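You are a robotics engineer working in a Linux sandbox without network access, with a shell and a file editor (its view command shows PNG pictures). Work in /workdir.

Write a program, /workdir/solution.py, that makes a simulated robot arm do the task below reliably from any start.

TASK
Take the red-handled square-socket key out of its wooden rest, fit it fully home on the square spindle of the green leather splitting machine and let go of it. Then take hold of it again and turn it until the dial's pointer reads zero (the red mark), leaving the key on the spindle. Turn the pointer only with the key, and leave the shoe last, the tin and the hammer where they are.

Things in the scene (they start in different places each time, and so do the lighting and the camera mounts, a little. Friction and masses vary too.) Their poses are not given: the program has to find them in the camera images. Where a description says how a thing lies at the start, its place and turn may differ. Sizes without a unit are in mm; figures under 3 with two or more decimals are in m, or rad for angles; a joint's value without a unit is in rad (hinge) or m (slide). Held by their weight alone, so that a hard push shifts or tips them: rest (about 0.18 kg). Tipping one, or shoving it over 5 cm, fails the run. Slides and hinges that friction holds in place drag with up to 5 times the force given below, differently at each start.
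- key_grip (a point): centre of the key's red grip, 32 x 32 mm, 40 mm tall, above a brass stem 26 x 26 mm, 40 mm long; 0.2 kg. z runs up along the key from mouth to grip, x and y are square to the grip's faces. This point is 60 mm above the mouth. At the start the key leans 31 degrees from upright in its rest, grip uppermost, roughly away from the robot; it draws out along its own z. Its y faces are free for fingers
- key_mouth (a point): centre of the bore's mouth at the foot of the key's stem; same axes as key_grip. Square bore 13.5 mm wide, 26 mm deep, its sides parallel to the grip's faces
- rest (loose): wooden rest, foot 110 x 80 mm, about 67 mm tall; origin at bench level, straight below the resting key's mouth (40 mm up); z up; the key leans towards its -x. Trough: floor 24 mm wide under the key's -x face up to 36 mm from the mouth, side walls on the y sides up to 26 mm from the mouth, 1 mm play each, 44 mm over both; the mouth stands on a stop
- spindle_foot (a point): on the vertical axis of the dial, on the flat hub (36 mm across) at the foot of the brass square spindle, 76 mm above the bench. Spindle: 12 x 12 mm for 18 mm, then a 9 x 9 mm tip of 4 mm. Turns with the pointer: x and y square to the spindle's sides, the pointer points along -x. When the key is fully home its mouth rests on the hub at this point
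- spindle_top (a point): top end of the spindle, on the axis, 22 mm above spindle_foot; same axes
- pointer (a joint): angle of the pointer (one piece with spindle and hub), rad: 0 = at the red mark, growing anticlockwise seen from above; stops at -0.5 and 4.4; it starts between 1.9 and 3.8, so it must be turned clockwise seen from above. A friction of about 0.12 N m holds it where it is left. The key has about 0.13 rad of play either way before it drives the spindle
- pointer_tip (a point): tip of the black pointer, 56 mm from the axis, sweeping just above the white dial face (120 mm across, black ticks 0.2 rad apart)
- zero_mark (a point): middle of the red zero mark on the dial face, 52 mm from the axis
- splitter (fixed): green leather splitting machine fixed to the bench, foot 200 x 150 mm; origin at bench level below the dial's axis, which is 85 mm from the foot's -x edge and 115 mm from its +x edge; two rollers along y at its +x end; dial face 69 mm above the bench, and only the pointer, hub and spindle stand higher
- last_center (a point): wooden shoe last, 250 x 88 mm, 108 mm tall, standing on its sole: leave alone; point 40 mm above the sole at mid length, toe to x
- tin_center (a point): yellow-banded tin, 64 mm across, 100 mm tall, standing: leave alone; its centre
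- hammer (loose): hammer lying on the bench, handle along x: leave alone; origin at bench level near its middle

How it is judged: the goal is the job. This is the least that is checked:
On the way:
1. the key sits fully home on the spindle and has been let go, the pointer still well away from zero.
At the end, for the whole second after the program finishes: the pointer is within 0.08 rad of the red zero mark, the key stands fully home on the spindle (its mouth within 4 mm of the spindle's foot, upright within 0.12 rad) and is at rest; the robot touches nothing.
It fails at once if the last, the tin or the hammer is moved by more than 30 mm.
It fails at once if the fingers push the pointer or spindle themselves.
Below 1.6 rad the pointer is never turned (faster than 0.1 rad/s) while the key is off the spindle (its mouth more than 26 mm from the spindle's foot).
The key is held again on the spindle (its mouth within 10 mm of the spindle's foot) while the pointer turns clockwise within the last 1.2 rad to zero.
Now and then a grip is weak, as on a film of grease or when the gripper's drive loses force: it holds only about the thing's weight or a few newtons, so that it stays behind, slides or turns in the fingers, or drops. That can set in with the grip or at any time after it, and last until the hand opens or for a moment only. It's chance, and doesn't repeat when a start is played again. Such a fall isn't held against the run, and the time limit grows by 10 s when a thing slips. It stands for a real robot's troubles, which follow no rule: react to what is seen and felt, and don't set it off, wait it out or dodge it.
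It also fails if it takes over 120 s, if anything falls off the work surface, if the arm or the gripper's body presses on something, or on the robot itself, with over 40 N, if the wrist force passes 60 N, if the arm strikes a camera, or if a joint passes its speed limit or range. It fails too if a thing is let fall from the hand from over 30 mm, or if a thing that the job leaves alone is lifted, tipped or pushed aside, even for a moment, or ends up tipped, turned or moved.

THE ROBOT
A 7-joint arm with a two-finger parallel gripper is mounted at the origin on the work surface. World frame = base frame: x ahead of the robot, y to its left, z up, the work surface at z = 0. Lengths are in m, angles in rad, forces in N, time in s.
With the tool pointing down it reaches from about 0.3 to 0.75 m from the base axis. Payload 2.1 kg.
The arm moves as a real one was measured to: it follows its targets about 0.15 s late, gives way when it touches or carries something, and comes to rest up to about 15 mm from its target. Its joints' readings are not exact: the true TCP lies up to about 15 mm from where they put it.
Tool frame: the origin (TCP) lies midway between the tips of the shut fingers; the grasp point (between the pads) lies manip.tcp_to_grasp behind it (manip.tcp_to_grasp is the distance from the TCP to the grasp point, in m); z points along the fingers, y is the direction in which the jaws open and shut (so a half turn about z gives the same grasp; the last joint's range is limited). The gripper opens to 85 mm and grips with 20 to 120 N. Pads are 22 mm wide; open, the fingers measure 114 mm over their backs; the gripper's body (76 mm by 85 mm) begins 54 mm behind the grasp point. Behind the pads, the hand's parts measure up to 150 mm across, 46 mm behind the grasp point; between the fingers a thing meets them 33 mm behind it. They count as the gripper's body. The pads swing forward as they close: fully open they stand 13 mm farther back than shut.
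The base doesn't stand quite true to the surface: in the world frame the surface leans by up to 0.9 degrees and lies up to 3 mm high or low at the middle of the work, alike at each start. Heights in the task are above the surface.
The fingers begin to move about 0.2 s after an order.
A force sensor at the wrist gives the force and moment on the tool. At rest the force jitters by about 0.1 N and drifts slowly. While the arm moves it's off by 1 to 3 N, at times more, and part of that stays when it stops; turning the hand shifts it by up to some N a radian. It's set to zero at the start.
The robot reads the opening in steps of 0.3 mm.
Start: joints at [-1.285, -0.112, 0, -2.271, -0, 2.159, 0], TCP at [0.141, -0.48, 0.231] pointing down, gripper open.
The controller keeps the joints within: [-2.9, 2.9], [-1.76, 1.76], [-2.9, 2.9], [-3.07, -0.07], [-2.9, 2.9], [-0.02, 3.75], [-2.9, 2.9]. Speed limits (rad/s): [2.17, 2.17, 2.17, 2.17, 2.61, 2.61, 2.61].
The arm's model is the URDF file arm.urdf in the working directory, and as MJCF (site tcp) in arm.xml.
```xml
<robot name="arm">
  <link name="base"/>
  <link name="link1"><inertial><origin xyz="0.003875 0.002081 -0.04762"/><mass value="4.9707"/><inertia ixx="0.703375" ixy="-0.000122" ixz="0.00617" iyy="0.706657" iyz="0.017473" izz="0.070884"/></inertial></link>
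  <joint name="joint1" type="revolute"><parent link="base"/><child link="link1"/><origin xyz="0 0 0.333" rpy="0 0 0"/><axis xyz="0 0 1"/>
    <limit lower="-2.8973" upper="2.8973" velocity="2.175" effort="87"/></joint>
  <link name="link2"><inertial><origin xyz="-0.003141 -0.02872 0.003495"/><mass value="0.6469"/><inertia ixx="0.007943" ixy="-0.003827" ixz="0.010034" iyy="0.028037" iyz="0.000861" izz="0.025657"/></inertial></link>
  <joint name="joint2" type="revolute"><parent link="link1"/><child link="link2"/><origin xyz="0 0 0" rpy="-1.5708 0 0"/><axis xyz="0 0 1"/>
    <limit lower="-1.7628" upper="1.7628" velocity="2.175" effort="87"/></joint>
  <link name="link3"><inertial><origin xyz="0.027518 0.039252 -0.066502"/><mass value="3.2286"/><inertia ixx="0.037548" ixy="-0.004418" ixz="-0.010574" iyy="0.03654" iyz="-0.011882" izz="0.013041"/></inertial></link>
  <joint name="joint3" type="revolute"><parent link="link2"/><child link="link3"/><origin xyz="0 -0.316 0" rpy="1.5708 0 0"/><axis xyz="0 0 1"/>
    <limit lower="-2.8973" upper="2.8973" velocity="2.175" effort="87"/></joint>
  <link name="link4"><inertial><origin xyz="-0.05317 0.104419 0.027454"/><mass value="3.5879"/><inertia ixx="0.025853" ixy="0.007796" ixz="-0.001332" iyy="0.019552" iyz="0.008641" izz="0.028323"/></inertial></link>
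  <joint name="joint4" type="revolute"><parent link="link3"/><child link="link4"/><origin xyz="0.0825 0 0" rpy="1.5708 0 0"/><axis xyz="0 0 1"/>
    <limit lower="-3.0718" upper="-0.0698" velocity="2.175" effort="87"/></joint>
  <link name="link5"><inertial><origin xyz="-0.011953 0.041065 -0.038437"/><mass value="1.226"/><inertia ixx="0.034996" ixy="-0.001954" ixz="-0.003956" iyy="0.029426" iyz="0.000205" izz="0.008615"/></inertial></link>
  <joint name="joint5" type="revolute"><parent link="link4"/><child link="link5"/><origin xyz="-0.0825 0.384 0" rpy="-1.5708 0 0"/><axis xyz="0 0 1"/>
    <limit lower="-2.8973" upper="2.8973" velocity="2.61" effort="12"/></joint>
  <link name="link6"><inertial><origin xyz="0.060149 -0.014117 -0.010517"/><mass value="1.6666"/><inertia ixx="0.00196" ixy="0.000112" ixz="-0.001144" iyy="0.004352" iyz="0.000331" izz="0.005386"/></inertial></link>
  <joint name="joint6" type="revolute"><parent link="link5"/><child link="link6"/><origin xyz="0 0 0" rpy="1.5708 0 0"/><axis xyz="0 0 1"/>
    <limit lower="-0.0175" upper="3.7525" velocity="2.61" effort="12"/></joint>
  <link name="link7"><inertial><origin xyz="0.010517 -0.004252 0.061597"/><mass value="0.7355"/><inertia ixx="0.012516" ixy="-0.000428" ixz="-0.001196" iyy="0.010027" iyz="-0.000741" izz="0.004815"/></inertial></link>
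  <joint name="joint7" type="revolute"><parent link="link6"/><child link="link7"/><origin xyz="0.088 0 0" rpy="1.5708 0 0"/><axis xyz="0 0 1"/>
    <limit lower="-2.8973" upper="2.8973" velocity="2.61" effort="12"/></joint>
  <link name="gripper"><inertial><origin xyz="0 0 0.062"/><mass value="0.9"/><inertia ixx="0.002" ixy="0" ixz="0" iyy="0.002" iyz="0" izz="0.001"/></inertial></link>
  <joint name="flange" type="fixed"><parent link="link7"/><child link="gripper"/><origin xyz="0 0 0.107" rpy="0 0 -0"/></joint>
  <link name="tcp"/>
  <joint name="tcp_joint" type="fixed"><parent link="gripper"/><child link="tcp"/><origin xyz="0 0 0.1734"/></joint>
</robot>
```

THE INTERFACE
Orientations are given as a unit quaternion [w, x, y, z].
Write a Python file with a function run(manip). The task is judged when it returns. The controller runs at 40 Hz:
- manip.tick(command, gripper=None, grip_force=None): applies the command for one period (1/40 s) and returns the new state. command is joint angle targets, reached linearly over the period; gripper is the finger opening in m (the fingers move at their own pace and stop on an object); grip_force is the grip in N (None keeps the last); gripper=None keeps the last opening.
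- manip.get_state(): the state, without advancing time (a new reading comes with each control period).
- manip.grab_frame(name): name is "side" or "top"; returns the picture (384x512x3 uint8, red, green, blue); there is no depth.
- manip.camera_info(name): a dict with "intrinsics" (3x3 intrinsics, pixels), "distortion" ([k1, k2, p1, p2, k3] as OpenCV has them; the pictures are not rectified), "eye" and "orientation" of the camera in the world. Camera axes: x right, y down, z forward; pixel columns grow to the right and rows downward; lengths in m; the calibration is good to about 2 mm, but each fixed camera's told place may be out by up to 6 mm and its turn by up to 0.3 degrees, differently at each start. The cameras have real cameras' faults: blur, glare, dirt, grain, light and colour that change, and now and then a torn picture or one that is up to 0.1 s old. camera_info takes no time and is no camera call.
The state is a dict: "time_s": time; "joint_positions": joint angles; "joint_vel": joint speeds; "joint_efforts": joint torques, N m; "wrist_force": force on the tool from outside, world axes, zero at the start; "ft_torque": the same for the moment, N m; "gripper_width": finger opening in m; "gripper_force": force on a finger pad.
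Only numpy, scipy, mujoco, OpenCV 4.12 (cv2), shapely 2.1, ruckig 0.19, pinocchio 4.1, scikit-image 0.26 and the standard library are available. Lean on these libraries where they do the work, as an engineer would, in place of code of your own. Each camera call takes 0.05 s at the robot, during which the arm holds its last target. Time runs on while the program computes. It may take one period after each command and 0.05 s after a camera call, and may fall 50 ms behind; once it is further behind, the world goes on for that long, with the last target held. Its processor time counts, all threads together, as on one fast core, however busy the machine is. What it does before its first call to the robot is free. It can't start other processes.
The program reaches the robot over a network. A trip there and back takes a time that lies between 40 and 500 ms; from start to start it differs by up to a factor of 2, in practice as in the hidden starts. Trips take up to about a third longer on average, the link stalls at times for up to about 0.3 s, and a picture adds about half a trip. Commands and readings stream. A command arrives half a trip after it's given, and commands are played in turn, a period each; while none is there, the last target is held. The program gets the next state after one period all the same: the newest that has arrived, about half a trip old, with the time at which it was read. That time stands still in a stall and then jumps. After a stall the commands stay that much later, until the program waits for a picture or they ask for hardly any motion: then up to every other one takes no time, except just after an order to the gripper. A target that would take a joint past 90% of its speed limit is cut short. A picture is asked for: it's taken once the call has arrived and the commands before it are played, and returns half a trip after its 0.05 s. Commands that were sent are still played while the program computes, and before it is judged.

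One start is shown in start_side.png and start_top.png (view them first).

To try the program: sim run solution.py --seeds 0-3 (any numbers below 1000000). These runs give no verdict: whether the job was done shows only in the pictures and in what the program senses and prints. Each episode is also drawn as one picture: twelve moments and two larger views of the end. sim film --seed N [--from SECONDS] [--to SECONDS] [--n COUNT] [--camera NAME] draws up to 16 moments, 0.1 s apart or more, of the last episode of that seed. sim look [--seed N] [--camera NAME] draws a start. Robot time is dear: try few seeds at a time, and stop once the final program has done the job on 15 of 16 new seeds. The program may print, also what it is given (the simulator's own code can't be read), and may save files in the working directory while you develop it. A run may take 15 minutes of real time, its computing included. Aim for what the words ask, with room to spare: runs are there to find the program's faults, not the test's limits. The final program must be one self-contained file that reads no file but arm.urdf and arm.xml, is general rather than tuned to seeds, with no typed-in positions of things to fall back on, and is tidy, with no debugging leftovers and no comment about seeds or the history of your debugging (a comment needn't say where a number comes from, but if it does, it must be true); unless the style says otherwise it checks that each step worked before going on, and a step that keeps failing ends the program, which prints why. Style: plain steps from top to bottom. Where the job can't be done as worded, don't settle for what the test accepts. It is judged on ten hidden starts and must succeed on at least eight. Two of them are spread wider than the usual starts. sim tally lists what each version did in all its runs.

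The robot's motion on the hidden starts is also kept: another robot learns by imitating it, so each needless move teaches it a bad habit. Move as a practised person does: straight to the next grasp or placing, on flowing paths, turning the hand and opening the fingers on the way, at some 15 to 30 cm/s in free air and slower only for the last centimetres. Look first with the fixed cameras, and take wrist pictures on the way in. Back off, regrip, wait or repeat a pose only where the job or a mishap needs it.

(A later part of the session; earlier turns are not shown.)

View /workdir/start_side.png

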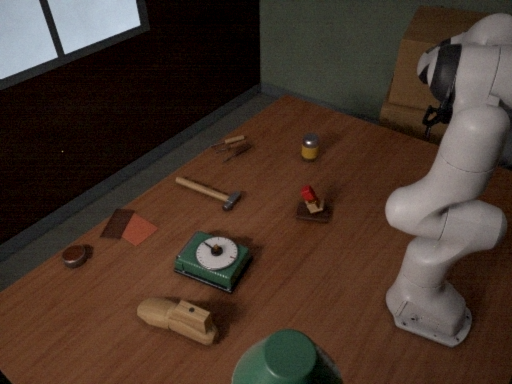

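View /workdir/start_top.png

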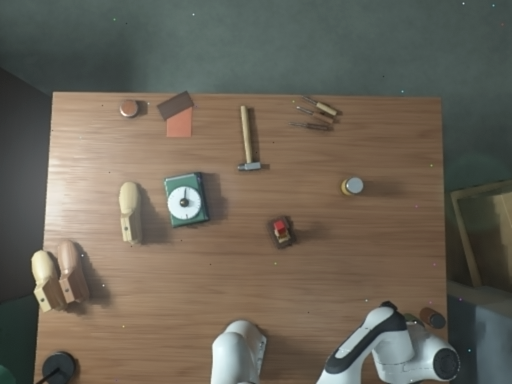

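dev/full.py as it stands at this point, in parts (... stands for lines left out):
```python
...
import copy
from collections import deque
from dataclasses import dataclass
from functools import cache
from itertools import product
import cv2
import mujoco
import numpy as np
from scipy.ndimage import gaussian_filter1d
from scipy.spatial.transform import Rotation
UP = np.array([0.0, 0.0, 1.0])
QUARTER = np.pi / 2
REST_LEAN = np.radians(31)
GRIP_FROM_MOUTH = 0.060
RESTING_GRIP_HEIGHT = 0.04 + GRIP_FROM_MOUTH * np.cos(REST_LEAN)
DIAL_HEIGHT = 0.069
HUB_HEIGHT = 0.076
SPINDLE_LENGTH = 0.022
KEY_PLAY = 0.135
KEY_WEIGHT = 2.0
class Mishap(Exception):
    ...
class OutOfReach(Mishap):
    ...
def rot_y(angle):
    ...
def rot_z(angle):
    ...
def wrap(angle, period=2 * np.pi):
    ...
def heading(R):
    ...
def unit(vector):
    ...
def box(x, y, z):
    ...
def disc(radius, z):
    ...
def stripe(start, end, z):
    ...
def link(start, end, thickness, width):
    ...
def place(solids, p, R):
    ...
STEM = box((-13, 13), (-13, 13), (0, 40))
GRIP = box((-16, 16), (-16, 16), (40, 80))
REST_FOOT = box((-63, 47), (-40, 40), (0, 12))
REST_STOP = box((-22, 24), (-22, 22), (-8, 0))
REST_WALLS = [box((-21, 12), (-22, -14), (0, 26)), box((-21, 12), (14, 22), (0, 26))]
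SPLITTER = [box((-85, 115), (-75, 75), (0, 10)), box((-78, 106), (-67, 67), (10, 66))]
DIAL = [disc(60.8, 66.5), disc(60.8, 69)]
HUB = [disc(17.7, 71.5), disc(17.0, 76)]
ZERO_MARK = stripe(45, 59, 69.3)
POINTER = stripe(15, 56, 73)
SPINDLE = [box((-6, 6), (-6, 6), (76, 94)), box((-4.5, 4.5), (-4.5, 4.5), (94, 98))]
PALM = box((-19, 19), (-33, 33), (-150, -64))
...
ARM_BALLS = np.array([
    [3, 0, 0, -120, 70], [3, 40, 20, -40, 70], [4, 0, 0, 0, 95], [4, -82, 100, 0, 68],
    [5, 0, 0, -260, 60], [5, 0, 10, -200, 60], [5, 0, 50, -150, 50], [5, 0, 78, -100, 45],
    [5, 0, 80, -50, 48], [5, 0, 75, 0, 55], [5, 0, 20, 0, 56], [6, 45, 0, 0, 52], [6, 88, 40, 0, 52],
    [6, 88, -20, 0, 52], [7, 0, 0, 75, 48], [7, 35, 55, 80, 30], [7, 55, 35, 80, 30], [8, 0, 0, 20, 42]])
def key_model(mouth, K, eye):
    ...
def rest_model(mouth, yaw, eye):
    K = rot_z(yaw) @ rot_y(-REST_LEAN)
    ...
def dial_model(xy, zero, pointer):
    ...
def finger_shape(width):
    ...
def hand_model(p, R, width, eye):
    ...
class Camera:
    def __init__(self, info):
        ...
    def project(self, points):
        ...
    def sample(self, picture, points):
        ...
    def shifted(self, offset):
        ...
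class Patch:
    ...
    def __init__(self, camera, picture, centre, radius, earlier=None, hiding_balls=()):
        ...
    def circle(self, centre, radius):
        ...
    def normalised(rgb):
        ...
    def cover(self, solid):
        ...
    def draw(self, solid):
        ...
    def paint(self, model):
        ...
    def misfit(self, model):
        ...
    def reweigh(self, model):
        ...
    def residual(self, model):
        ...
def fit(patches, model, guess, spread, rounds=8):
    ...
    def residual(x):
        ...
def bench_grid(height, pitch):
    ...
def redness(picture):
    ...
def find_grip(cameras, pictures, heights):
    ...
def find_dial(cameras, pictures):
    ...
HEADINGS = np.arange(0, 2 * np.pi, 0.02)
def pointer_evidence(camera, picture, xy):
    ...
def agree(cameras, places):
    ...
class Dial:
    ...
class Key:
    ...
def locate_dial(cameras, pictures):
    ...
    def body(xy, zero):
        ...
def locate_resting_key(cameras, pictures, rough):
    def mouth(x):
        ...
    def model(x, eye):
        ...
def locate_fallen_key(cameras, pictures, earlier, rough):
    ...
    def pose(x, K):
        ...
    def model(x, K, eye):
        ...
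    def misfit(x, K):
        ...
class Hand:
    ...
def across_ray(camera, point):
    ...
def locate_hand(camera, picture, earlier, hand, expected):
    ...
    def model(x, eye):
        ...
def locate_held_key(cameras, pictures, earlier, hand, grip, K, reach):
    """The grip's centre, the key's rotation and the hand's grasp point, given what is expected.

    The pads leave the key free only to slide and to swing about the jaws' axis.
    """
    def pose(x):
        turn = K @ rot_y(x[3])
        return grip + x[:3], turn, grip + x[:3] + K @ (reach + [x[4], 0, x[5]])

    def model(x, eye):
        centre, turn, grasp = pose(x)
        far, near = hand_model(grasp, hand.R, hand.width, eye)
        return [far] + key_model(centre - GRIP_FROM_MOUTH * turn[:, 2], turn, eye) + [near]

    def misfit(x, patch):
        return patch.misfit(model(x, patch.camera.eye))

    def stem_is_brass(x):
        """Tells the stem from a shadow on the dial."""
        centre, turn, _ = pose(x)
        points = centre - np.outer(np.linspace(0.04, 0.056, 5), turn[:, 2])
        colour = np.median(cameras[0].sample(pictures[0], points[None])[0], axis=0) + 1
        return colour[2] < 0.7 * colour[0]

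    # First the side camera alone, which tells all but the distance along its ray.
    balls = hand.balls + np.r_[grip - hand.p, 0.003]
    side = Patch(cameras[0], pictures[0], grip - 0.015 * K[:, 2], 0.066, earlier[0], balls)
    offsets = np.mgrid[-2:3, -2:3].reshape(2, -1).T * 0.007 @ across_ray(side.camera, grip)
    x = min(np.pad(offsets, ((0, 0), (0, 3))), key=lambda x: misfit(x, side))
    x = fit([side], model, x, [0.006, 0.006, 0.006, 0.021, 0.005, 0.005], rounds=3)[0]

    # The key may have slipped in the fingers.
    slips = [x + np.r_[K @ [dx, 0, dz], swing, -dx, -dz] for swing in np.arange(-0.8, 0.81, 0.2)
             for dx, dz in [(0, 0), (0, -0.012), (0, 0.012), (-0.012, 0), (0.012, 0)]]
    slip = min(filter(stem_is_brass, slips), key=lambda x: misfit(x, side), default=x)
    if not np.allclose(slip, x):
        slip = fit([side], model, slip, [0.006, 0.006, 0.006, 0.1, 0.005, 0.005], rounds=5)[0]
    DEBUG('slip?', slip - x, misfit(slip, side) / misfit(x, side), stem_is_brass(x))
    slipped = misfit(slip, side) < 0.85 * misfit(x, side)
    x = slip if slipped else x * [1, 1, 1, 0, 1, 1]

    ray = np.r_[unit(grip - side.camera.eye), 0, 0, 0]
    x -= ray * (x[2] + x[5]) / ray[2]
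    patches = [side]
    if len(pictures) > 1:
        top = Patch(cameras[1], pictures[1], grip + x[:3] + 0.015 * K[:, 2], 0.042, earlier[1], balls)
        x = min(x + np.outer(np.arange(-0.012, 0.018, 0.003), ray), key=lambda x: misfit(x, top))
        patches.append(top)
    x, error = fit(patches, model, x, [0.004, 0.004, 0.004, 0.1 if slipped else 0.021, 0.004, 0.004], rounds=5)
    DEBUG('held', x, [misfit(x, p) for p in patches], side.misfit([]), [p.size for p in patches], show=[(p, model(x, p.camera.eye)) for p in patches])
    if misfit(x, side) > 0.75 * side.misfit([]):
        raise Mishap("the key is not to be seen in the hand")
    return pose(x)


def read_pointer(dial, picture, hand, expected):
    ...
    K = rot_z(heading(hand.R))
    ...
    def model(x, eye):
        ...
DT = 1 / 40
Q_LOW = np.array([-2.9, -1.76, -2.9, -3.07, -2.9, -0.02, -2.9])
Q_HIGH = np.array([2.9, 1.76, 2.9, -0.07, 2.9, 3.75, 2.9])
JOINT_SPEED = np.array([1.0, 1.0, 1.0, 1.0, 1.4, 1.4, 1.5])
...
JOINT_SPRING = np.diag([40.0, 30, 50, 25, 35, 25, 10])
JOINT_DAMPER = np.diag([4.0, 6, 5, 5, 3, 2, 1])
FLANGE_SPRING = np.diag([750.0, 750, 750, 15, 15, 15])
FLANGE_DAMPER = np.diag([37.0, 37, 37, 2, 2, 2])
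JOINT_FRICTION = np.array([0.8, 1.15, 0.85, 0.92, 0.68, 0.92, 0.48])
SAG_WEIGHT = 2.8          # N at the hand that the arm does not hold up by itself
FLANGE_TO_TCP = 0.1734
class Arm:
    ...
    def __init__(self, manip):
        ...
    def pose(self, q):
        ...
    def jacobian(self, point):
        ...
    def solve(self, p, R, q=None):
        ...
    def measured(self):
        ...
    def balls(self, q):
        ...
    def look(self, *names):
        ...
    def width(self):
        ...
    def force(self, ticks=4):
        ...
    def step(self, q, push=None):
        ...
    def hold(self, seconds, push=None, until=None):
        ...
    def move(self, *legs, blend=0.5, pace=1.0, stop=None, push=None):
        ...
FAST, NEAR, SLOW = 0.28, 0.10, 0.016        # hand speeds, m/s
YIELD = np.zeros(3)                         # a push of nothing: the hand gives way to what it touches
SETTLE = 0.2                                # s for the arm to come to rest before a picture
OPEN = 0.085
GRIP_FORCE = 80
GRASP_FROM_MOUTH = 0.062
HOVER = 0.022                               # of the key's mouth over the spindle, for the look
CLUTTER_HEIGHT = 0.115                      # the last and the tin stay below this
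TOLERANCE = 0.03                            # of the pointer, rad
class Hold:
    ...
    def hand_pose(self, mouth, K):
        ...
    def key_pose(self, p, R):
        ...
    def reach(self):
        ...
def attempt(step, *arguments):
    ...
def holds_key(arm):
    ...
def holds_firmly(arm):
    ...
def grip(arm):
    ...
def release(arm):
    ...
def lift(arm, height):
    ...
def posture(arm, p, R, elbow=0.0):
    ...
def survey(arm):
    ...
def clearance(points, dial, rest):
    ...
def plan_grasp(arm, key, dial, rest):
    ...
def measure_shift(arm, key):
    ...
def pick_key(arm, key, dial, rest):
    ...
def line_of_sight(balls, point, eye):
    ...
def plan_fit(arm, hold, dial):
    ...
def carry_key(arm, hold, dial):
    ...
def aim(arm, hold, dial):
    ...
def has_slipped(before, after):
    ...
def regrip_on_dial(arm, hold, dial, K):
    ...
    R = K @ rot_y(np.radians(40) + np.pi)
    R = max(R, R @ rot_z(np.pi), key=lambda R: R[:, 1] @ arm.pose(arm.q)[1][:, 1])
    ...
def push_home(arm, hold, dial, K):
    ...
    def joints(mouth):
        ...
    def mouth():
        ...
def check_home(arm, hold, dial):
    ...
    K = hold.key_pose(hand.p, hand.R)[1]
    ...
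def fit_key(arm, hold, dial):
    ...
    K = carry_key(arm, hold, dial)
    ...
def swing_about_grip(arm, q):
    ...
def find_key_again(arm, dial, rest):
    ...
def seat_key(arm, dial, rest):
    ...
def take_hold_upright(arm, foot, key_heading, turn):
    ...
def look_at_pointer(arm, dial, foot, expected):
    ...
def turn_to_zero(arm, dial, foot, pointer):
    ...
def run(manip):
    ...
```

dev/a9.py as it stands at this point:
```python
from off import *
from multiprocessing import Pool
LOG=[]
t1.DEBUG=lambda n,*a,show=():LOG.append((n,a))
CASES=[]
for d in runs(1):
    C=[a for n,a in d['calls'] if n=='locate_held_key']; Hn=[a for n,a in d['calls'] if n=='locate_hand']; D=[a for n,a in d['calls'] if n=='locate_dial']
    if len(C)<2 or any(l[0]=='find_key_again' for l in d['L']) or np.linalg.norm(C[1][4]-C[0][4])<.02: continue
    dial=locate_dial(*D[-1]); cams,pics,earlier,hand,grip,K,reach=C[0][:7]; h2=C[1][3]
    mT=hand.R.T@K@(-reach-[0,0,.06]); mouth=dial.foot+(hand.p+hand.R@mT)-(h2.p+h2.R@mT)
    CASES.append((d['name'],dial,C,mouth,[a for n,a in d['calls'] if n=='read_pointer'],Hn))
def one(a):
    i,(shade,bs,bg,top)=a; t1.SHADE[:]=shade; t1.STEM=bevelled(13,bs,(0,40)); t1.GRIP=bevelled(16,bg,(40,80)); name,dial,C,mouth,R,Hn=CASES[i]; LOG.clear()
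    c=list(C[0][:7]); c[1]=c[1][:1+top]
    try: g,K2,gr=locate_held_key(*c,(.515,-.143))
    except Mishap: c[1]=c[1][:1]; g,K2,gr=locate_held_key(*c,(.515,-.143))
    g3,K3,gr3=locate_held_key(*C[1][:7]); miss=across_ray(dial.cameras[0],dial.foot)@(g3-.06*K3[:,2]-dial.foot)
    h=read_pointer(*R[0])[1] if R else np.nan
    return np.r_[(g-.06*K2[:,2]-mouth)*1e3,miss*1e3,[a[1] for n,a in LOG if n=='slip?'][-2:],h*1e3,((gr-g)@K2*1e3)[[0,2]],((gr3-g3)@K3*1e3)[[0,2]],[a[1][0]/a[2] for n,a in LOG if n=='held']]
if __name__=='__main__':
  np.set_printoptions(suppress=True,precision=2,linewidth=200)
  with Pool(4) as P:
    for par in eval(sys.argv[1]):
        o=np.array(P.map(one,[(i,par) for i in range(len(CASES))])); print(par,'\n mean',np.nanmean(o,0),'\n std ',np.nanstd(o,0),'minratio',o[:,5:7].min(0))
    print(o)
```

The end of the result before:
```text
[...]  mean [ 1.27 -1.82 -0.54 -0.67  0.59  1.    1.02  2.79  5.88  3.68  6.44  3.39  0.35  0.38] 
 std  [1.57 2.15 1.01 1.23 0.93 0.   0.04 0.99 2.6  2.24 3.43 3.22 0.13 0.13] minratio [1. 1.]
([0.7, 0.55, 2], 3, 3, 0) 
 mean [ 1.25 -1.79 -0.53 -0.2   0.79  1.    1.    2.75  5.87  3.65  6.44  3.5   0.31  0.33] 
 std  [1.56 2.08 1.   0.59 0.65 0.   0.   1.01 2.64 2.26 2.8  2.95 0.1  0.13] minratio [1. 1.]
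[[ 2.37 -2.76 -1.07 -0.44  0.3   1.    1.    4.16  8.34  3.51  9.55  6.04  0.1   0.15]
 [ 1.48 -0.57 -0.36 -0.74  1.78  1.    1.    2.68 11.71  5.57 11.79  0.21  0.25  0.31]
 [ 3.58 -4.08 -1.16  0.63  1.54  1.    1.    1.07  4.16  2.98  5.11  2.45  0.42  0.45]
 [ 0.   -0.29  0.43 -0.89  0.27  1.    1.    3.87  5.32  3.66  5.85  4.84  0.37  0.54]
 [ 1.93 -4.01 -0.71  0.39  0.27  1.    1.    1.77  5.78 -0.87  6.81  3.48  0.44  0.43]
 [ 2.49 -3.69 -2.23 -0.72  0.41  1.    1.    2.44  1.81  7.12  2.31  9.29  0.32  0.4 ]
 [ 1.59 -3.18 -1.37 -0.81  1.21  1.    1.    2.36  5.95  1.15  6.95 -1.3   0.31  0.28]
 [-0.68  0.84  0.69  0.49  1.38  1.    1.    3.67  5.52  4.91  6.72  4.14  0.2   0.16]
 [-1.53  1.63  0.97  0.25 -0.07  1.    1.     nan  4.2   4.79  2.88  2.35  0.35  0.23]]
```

```bash
cd /workdir; sed -i 's/0.1 if slipped else 0.021, 0.004, 0.004\], rounds=5/0.1 if slipped else ZS[1], 0.004, 0.004], rounds=5/; s/ZS = \[.0005\]/ZS = [.0005, .021, 0]/; s|x -= ray \* x\[2\] / ray\[2\]|x -= ray * (x[2] - ZS[2]) / ray[2]|' dev/vis.txt; sed -i 's/i,(shade,bs,bg,top)=a;/i,(shade,bs,bg,top,zs)=a; t1.ZS[:]=zs;/' dev/a9.py
OMP_NUM_THREADS=1 python dev/a9.py "[([.7,.55,2],4,3,t,z) for t,z in [(0,(.0005,.003,.001)),(0,(.0001,.021,.001)),(1,(.0005,.003,.001)),(1,(.001,.021,.001)),(1,(.0003,.021,.001)),(1,(.0005,.021,.001))]]"
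cat > dev/a10.py <<'E'
from a9 import *
np.set_printoptions(suppress=True,precision=1,linewidth=200)
for name,dial,C,mouth,R,Hn in CASES:
    cam,pic,earl,hand,ex=Hn[0]; sh=locate_hand(*Hn[0])-hand.p; ray=unit(hand.p-cam.eye); g,K2,gr=locate_held_key(*C[0][:7],(.515,-.143)); d=(gr-g)@K2
    Kg=hand.R@(C[0][3].R.T@C[0][5]); e=Kg@(d-[0,0,.002]); r=ray@Kg; lam=(r[[0,2]]@(d-[0,0,.002])[[0,2]])/(r[[0,2]]**2).sum()
    print(name,'shift',sh*1e3,'d',d*1e3,'ray in key',r.round(2)*10,'lam %.1f'%(lam*1e3),'true z %.1f'%((sh+e)[2]*1e3),'res',(d-[0,0,.002]-lam*r)*1e3,'at dial',(gr-C[0][3].p)*1e3)
E
python dev/a10.py
```

```text
([0.7, 0.55, 2], 4, 3, 0, (0.0005, 0.003, 0.001)) 
 mean [ 0.99 -0.73  0.13  0.3   0.74  1.    1.    2.58  5.21  3.79  6.22  3.57  0.31  0.33] 
 std  [1.39 1.9  0.75 0.9  0.63 0.   0.   0.91 2.91 2.29 2.65 2.93 0.1  0.13] minratio [1. 1.]
([0.7, 0.55, 2], 4, 3, 0, (0.0001, 0.021, 0.001)) 
 mean [ 0.46 -0.89  0.5  -0.07  0.77  1.    1.    2.58  5.75  3.66  6.46  3.46  0.31  0.33] 
 std  [1.63 1.95 0.97 0.66 0.64 0.   0.   0.91 2.64 2.29 2.76 2.98 0.1  0.13] minratio [1. 1.]
([0.7, 0.55, 2], 4, 3, 1, (0.0005, 0.003, 0.001)) 
 mean [ 1.26 -0.5   0.05  0.3   0.74  1.    1.    2.58  5.41  3.72  6.22  3.57  0.31  0.33] 
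 std  [0.96 0.92 0.55 0.9  0.63 0.   0.   0.91 2.91 2.24 2.65 2.93 0.1  0.13] minratio [1. 1.]
([0.7, 0.55, 2], 4, 3, 1, (0.001, 0.021, 0.001)) 
 mean [ 0.87 -1.08 -0.01 -0.08  0.77  1.    1.    2.58  6.02  3.65  6.45  3.45  0.31  0.33] 
 std  [0.83 1.03 0.94 0.65 0.63 0.   0.   0.91 2.59 2.38 2.76 2.98 0.1  0.13] minratio [1. 1.]
([0.7, 0.55, 2], 4, 3, 1, (0.0003, 0.021, 0.001)) 
 mean [ 0.77 -0.98  0.31 -0.07  0.77  1.    1.    2.58  5.77  3.51  6.46  3.46  0.31  0.33] 
 std  [1.01 1.15 0.53 0.66 0.64 0.   0.   0.91 2.61 2.25 2.76 2.98 0.1  0.13] minratio [1. 1.]
([0.7, 0.55, 2], 4, 3, 1, (0.0005, 0.021, 0.001)) 
 mean [ 0.82 -1.04  0.15 -0.07  0.77  1.    1.    2.58  5.88  3.59  6.46  3.46  0.31  0.33] 
 std  [0.94 1.1  0.56 0.66 0.64 0.   0.   0.91 2.63 2.3  2.76 2.98 0.1  0.13] minratio [1. 1.]
[[ 2.43 -2.85 -1.08 -0.41  0.26  1.    1.    4.29  8.31  3.55  9.53  6.03  0.1   0.16]
 [ 0.94  0.03  0.51 -0.57  1.71  1.    1.    2.61 11.84  5.49 11.72  0.06  0.25  0.32]
 [ 2.41 -2.53  0.22  0.91  1.55  1.    1.    1.03  3.81  2.98  5.26  2.24  0.43  0.45]
 [ 0.47 -0.99  0.03 -0.75  0.28  1.    1.    3.33  4.3   3.47  5.99  4.65  0.37  0.54]
 [ 0.5  -1.06  1.03  0.32  0.24  1.    1.    1.91  5.77 -0.82  6.73  3.43  0.45  0.43]
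 [ 0.66 -0.56  0.21 -0.74  0.35  1.    1.    2.42  3.78  7.87  2.32  9.29  0.33  0.4 ]
 [ 0.51 -1.79 -0.02 -0.72  1.2   1.    1.    2.23  6.44  1.38  7.03 -1.36  0.31  0.28]
 [-0.41  0.61  0.66  0.74  1.39  1.    1.    2.86  5.78  4.57  6.57  4.33  0.2   0.16]
 [-0.18 -0.18 -0.18  0.56 -0.03  1.    1.     nan  2.85  3.78  2.99  2.42  0.35  0.23]]
r8407310089 shift [-8.7 -0.1 -7.2] d [ 8.9 -0.   3.9] ray in key [-9.5  2.1 -2.2] lam -9.3 true z -1.0 res [ 0.   1.9 -0.2] at dial [-9.1 10.1 -0.3]
r8524255149 shift [-5.7  3.  -6.8] d [11.8 -0.   5.5] ray in key [-7.7  5.7 -2.7] lam -15.0 true z 2.2 res [ 0.2  8.6 -0.6] at dial [-9.   2.1  0. ]
r8524257549 shift [-6.9 -2.8 -3. ] d [4.1 0.  3.1] ray in key [-9.8  0.8 -1.8] lam -4.2 true z 0.0 res [-0.1  0.3  0.3] at dial [-1.  -3.1  0.4]
r8524273482 shift [-0.7  1.9 -2.3] d [4.4 0.  3.6] ray in key [-7.5  5.8 -3.1] lam -5.7 true z 1.3 res [ 0.1  3.3 -0.2] at dial [-2.7  0.7 -1.1]
r8524382866 shift [-8.2 -4.6 -2.1] d [ 6.3 -0.  -0.4] ray in key [-9.5  1.  -3. ] lam -5.3 true z -0.9 res [ 1.2  0.5 -4. ] at dial [-9.6  7.8  3.7]
r8972121695 shift [-0.6 -3.3  2.1] d [ 4.  -0.   8.2] ray in key [-4.6  6.9 -5.6] lam -10.1 true z 9.5 res [-0.7  6.9  0.6] at dial [-7.2 12.9  1.7]
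r8973008133 shift [-5.2 -0.4 -3.6] d [ 6.7 -0.   1.5] ray in key [-7.6  5.4 -3.8] lam -6.9 true z -0.6 res [ 1.5  3.7 -3.1] at dial [-6.3  5.1 -0.9]
r8972987741 shift [-3.8  0.9 -3.8] d [5.9 0.  4.7] ray in key [-8.4  5.1 -2.1] lam -7.4 true z 1.5 res [-0.3  3.7  1.1] at dial [-8.7  0.8 -0. ]
r8973077798 shift [-7.5 -2.8 -1.3] d [ 3.1 -0.   4. ] ray in key [-8.5  4.9 -1.8] lam -4.0 true z 2.0 res [-0.3  1.9  1.2] at dial [-11.6  -5.6  -0.2]
```

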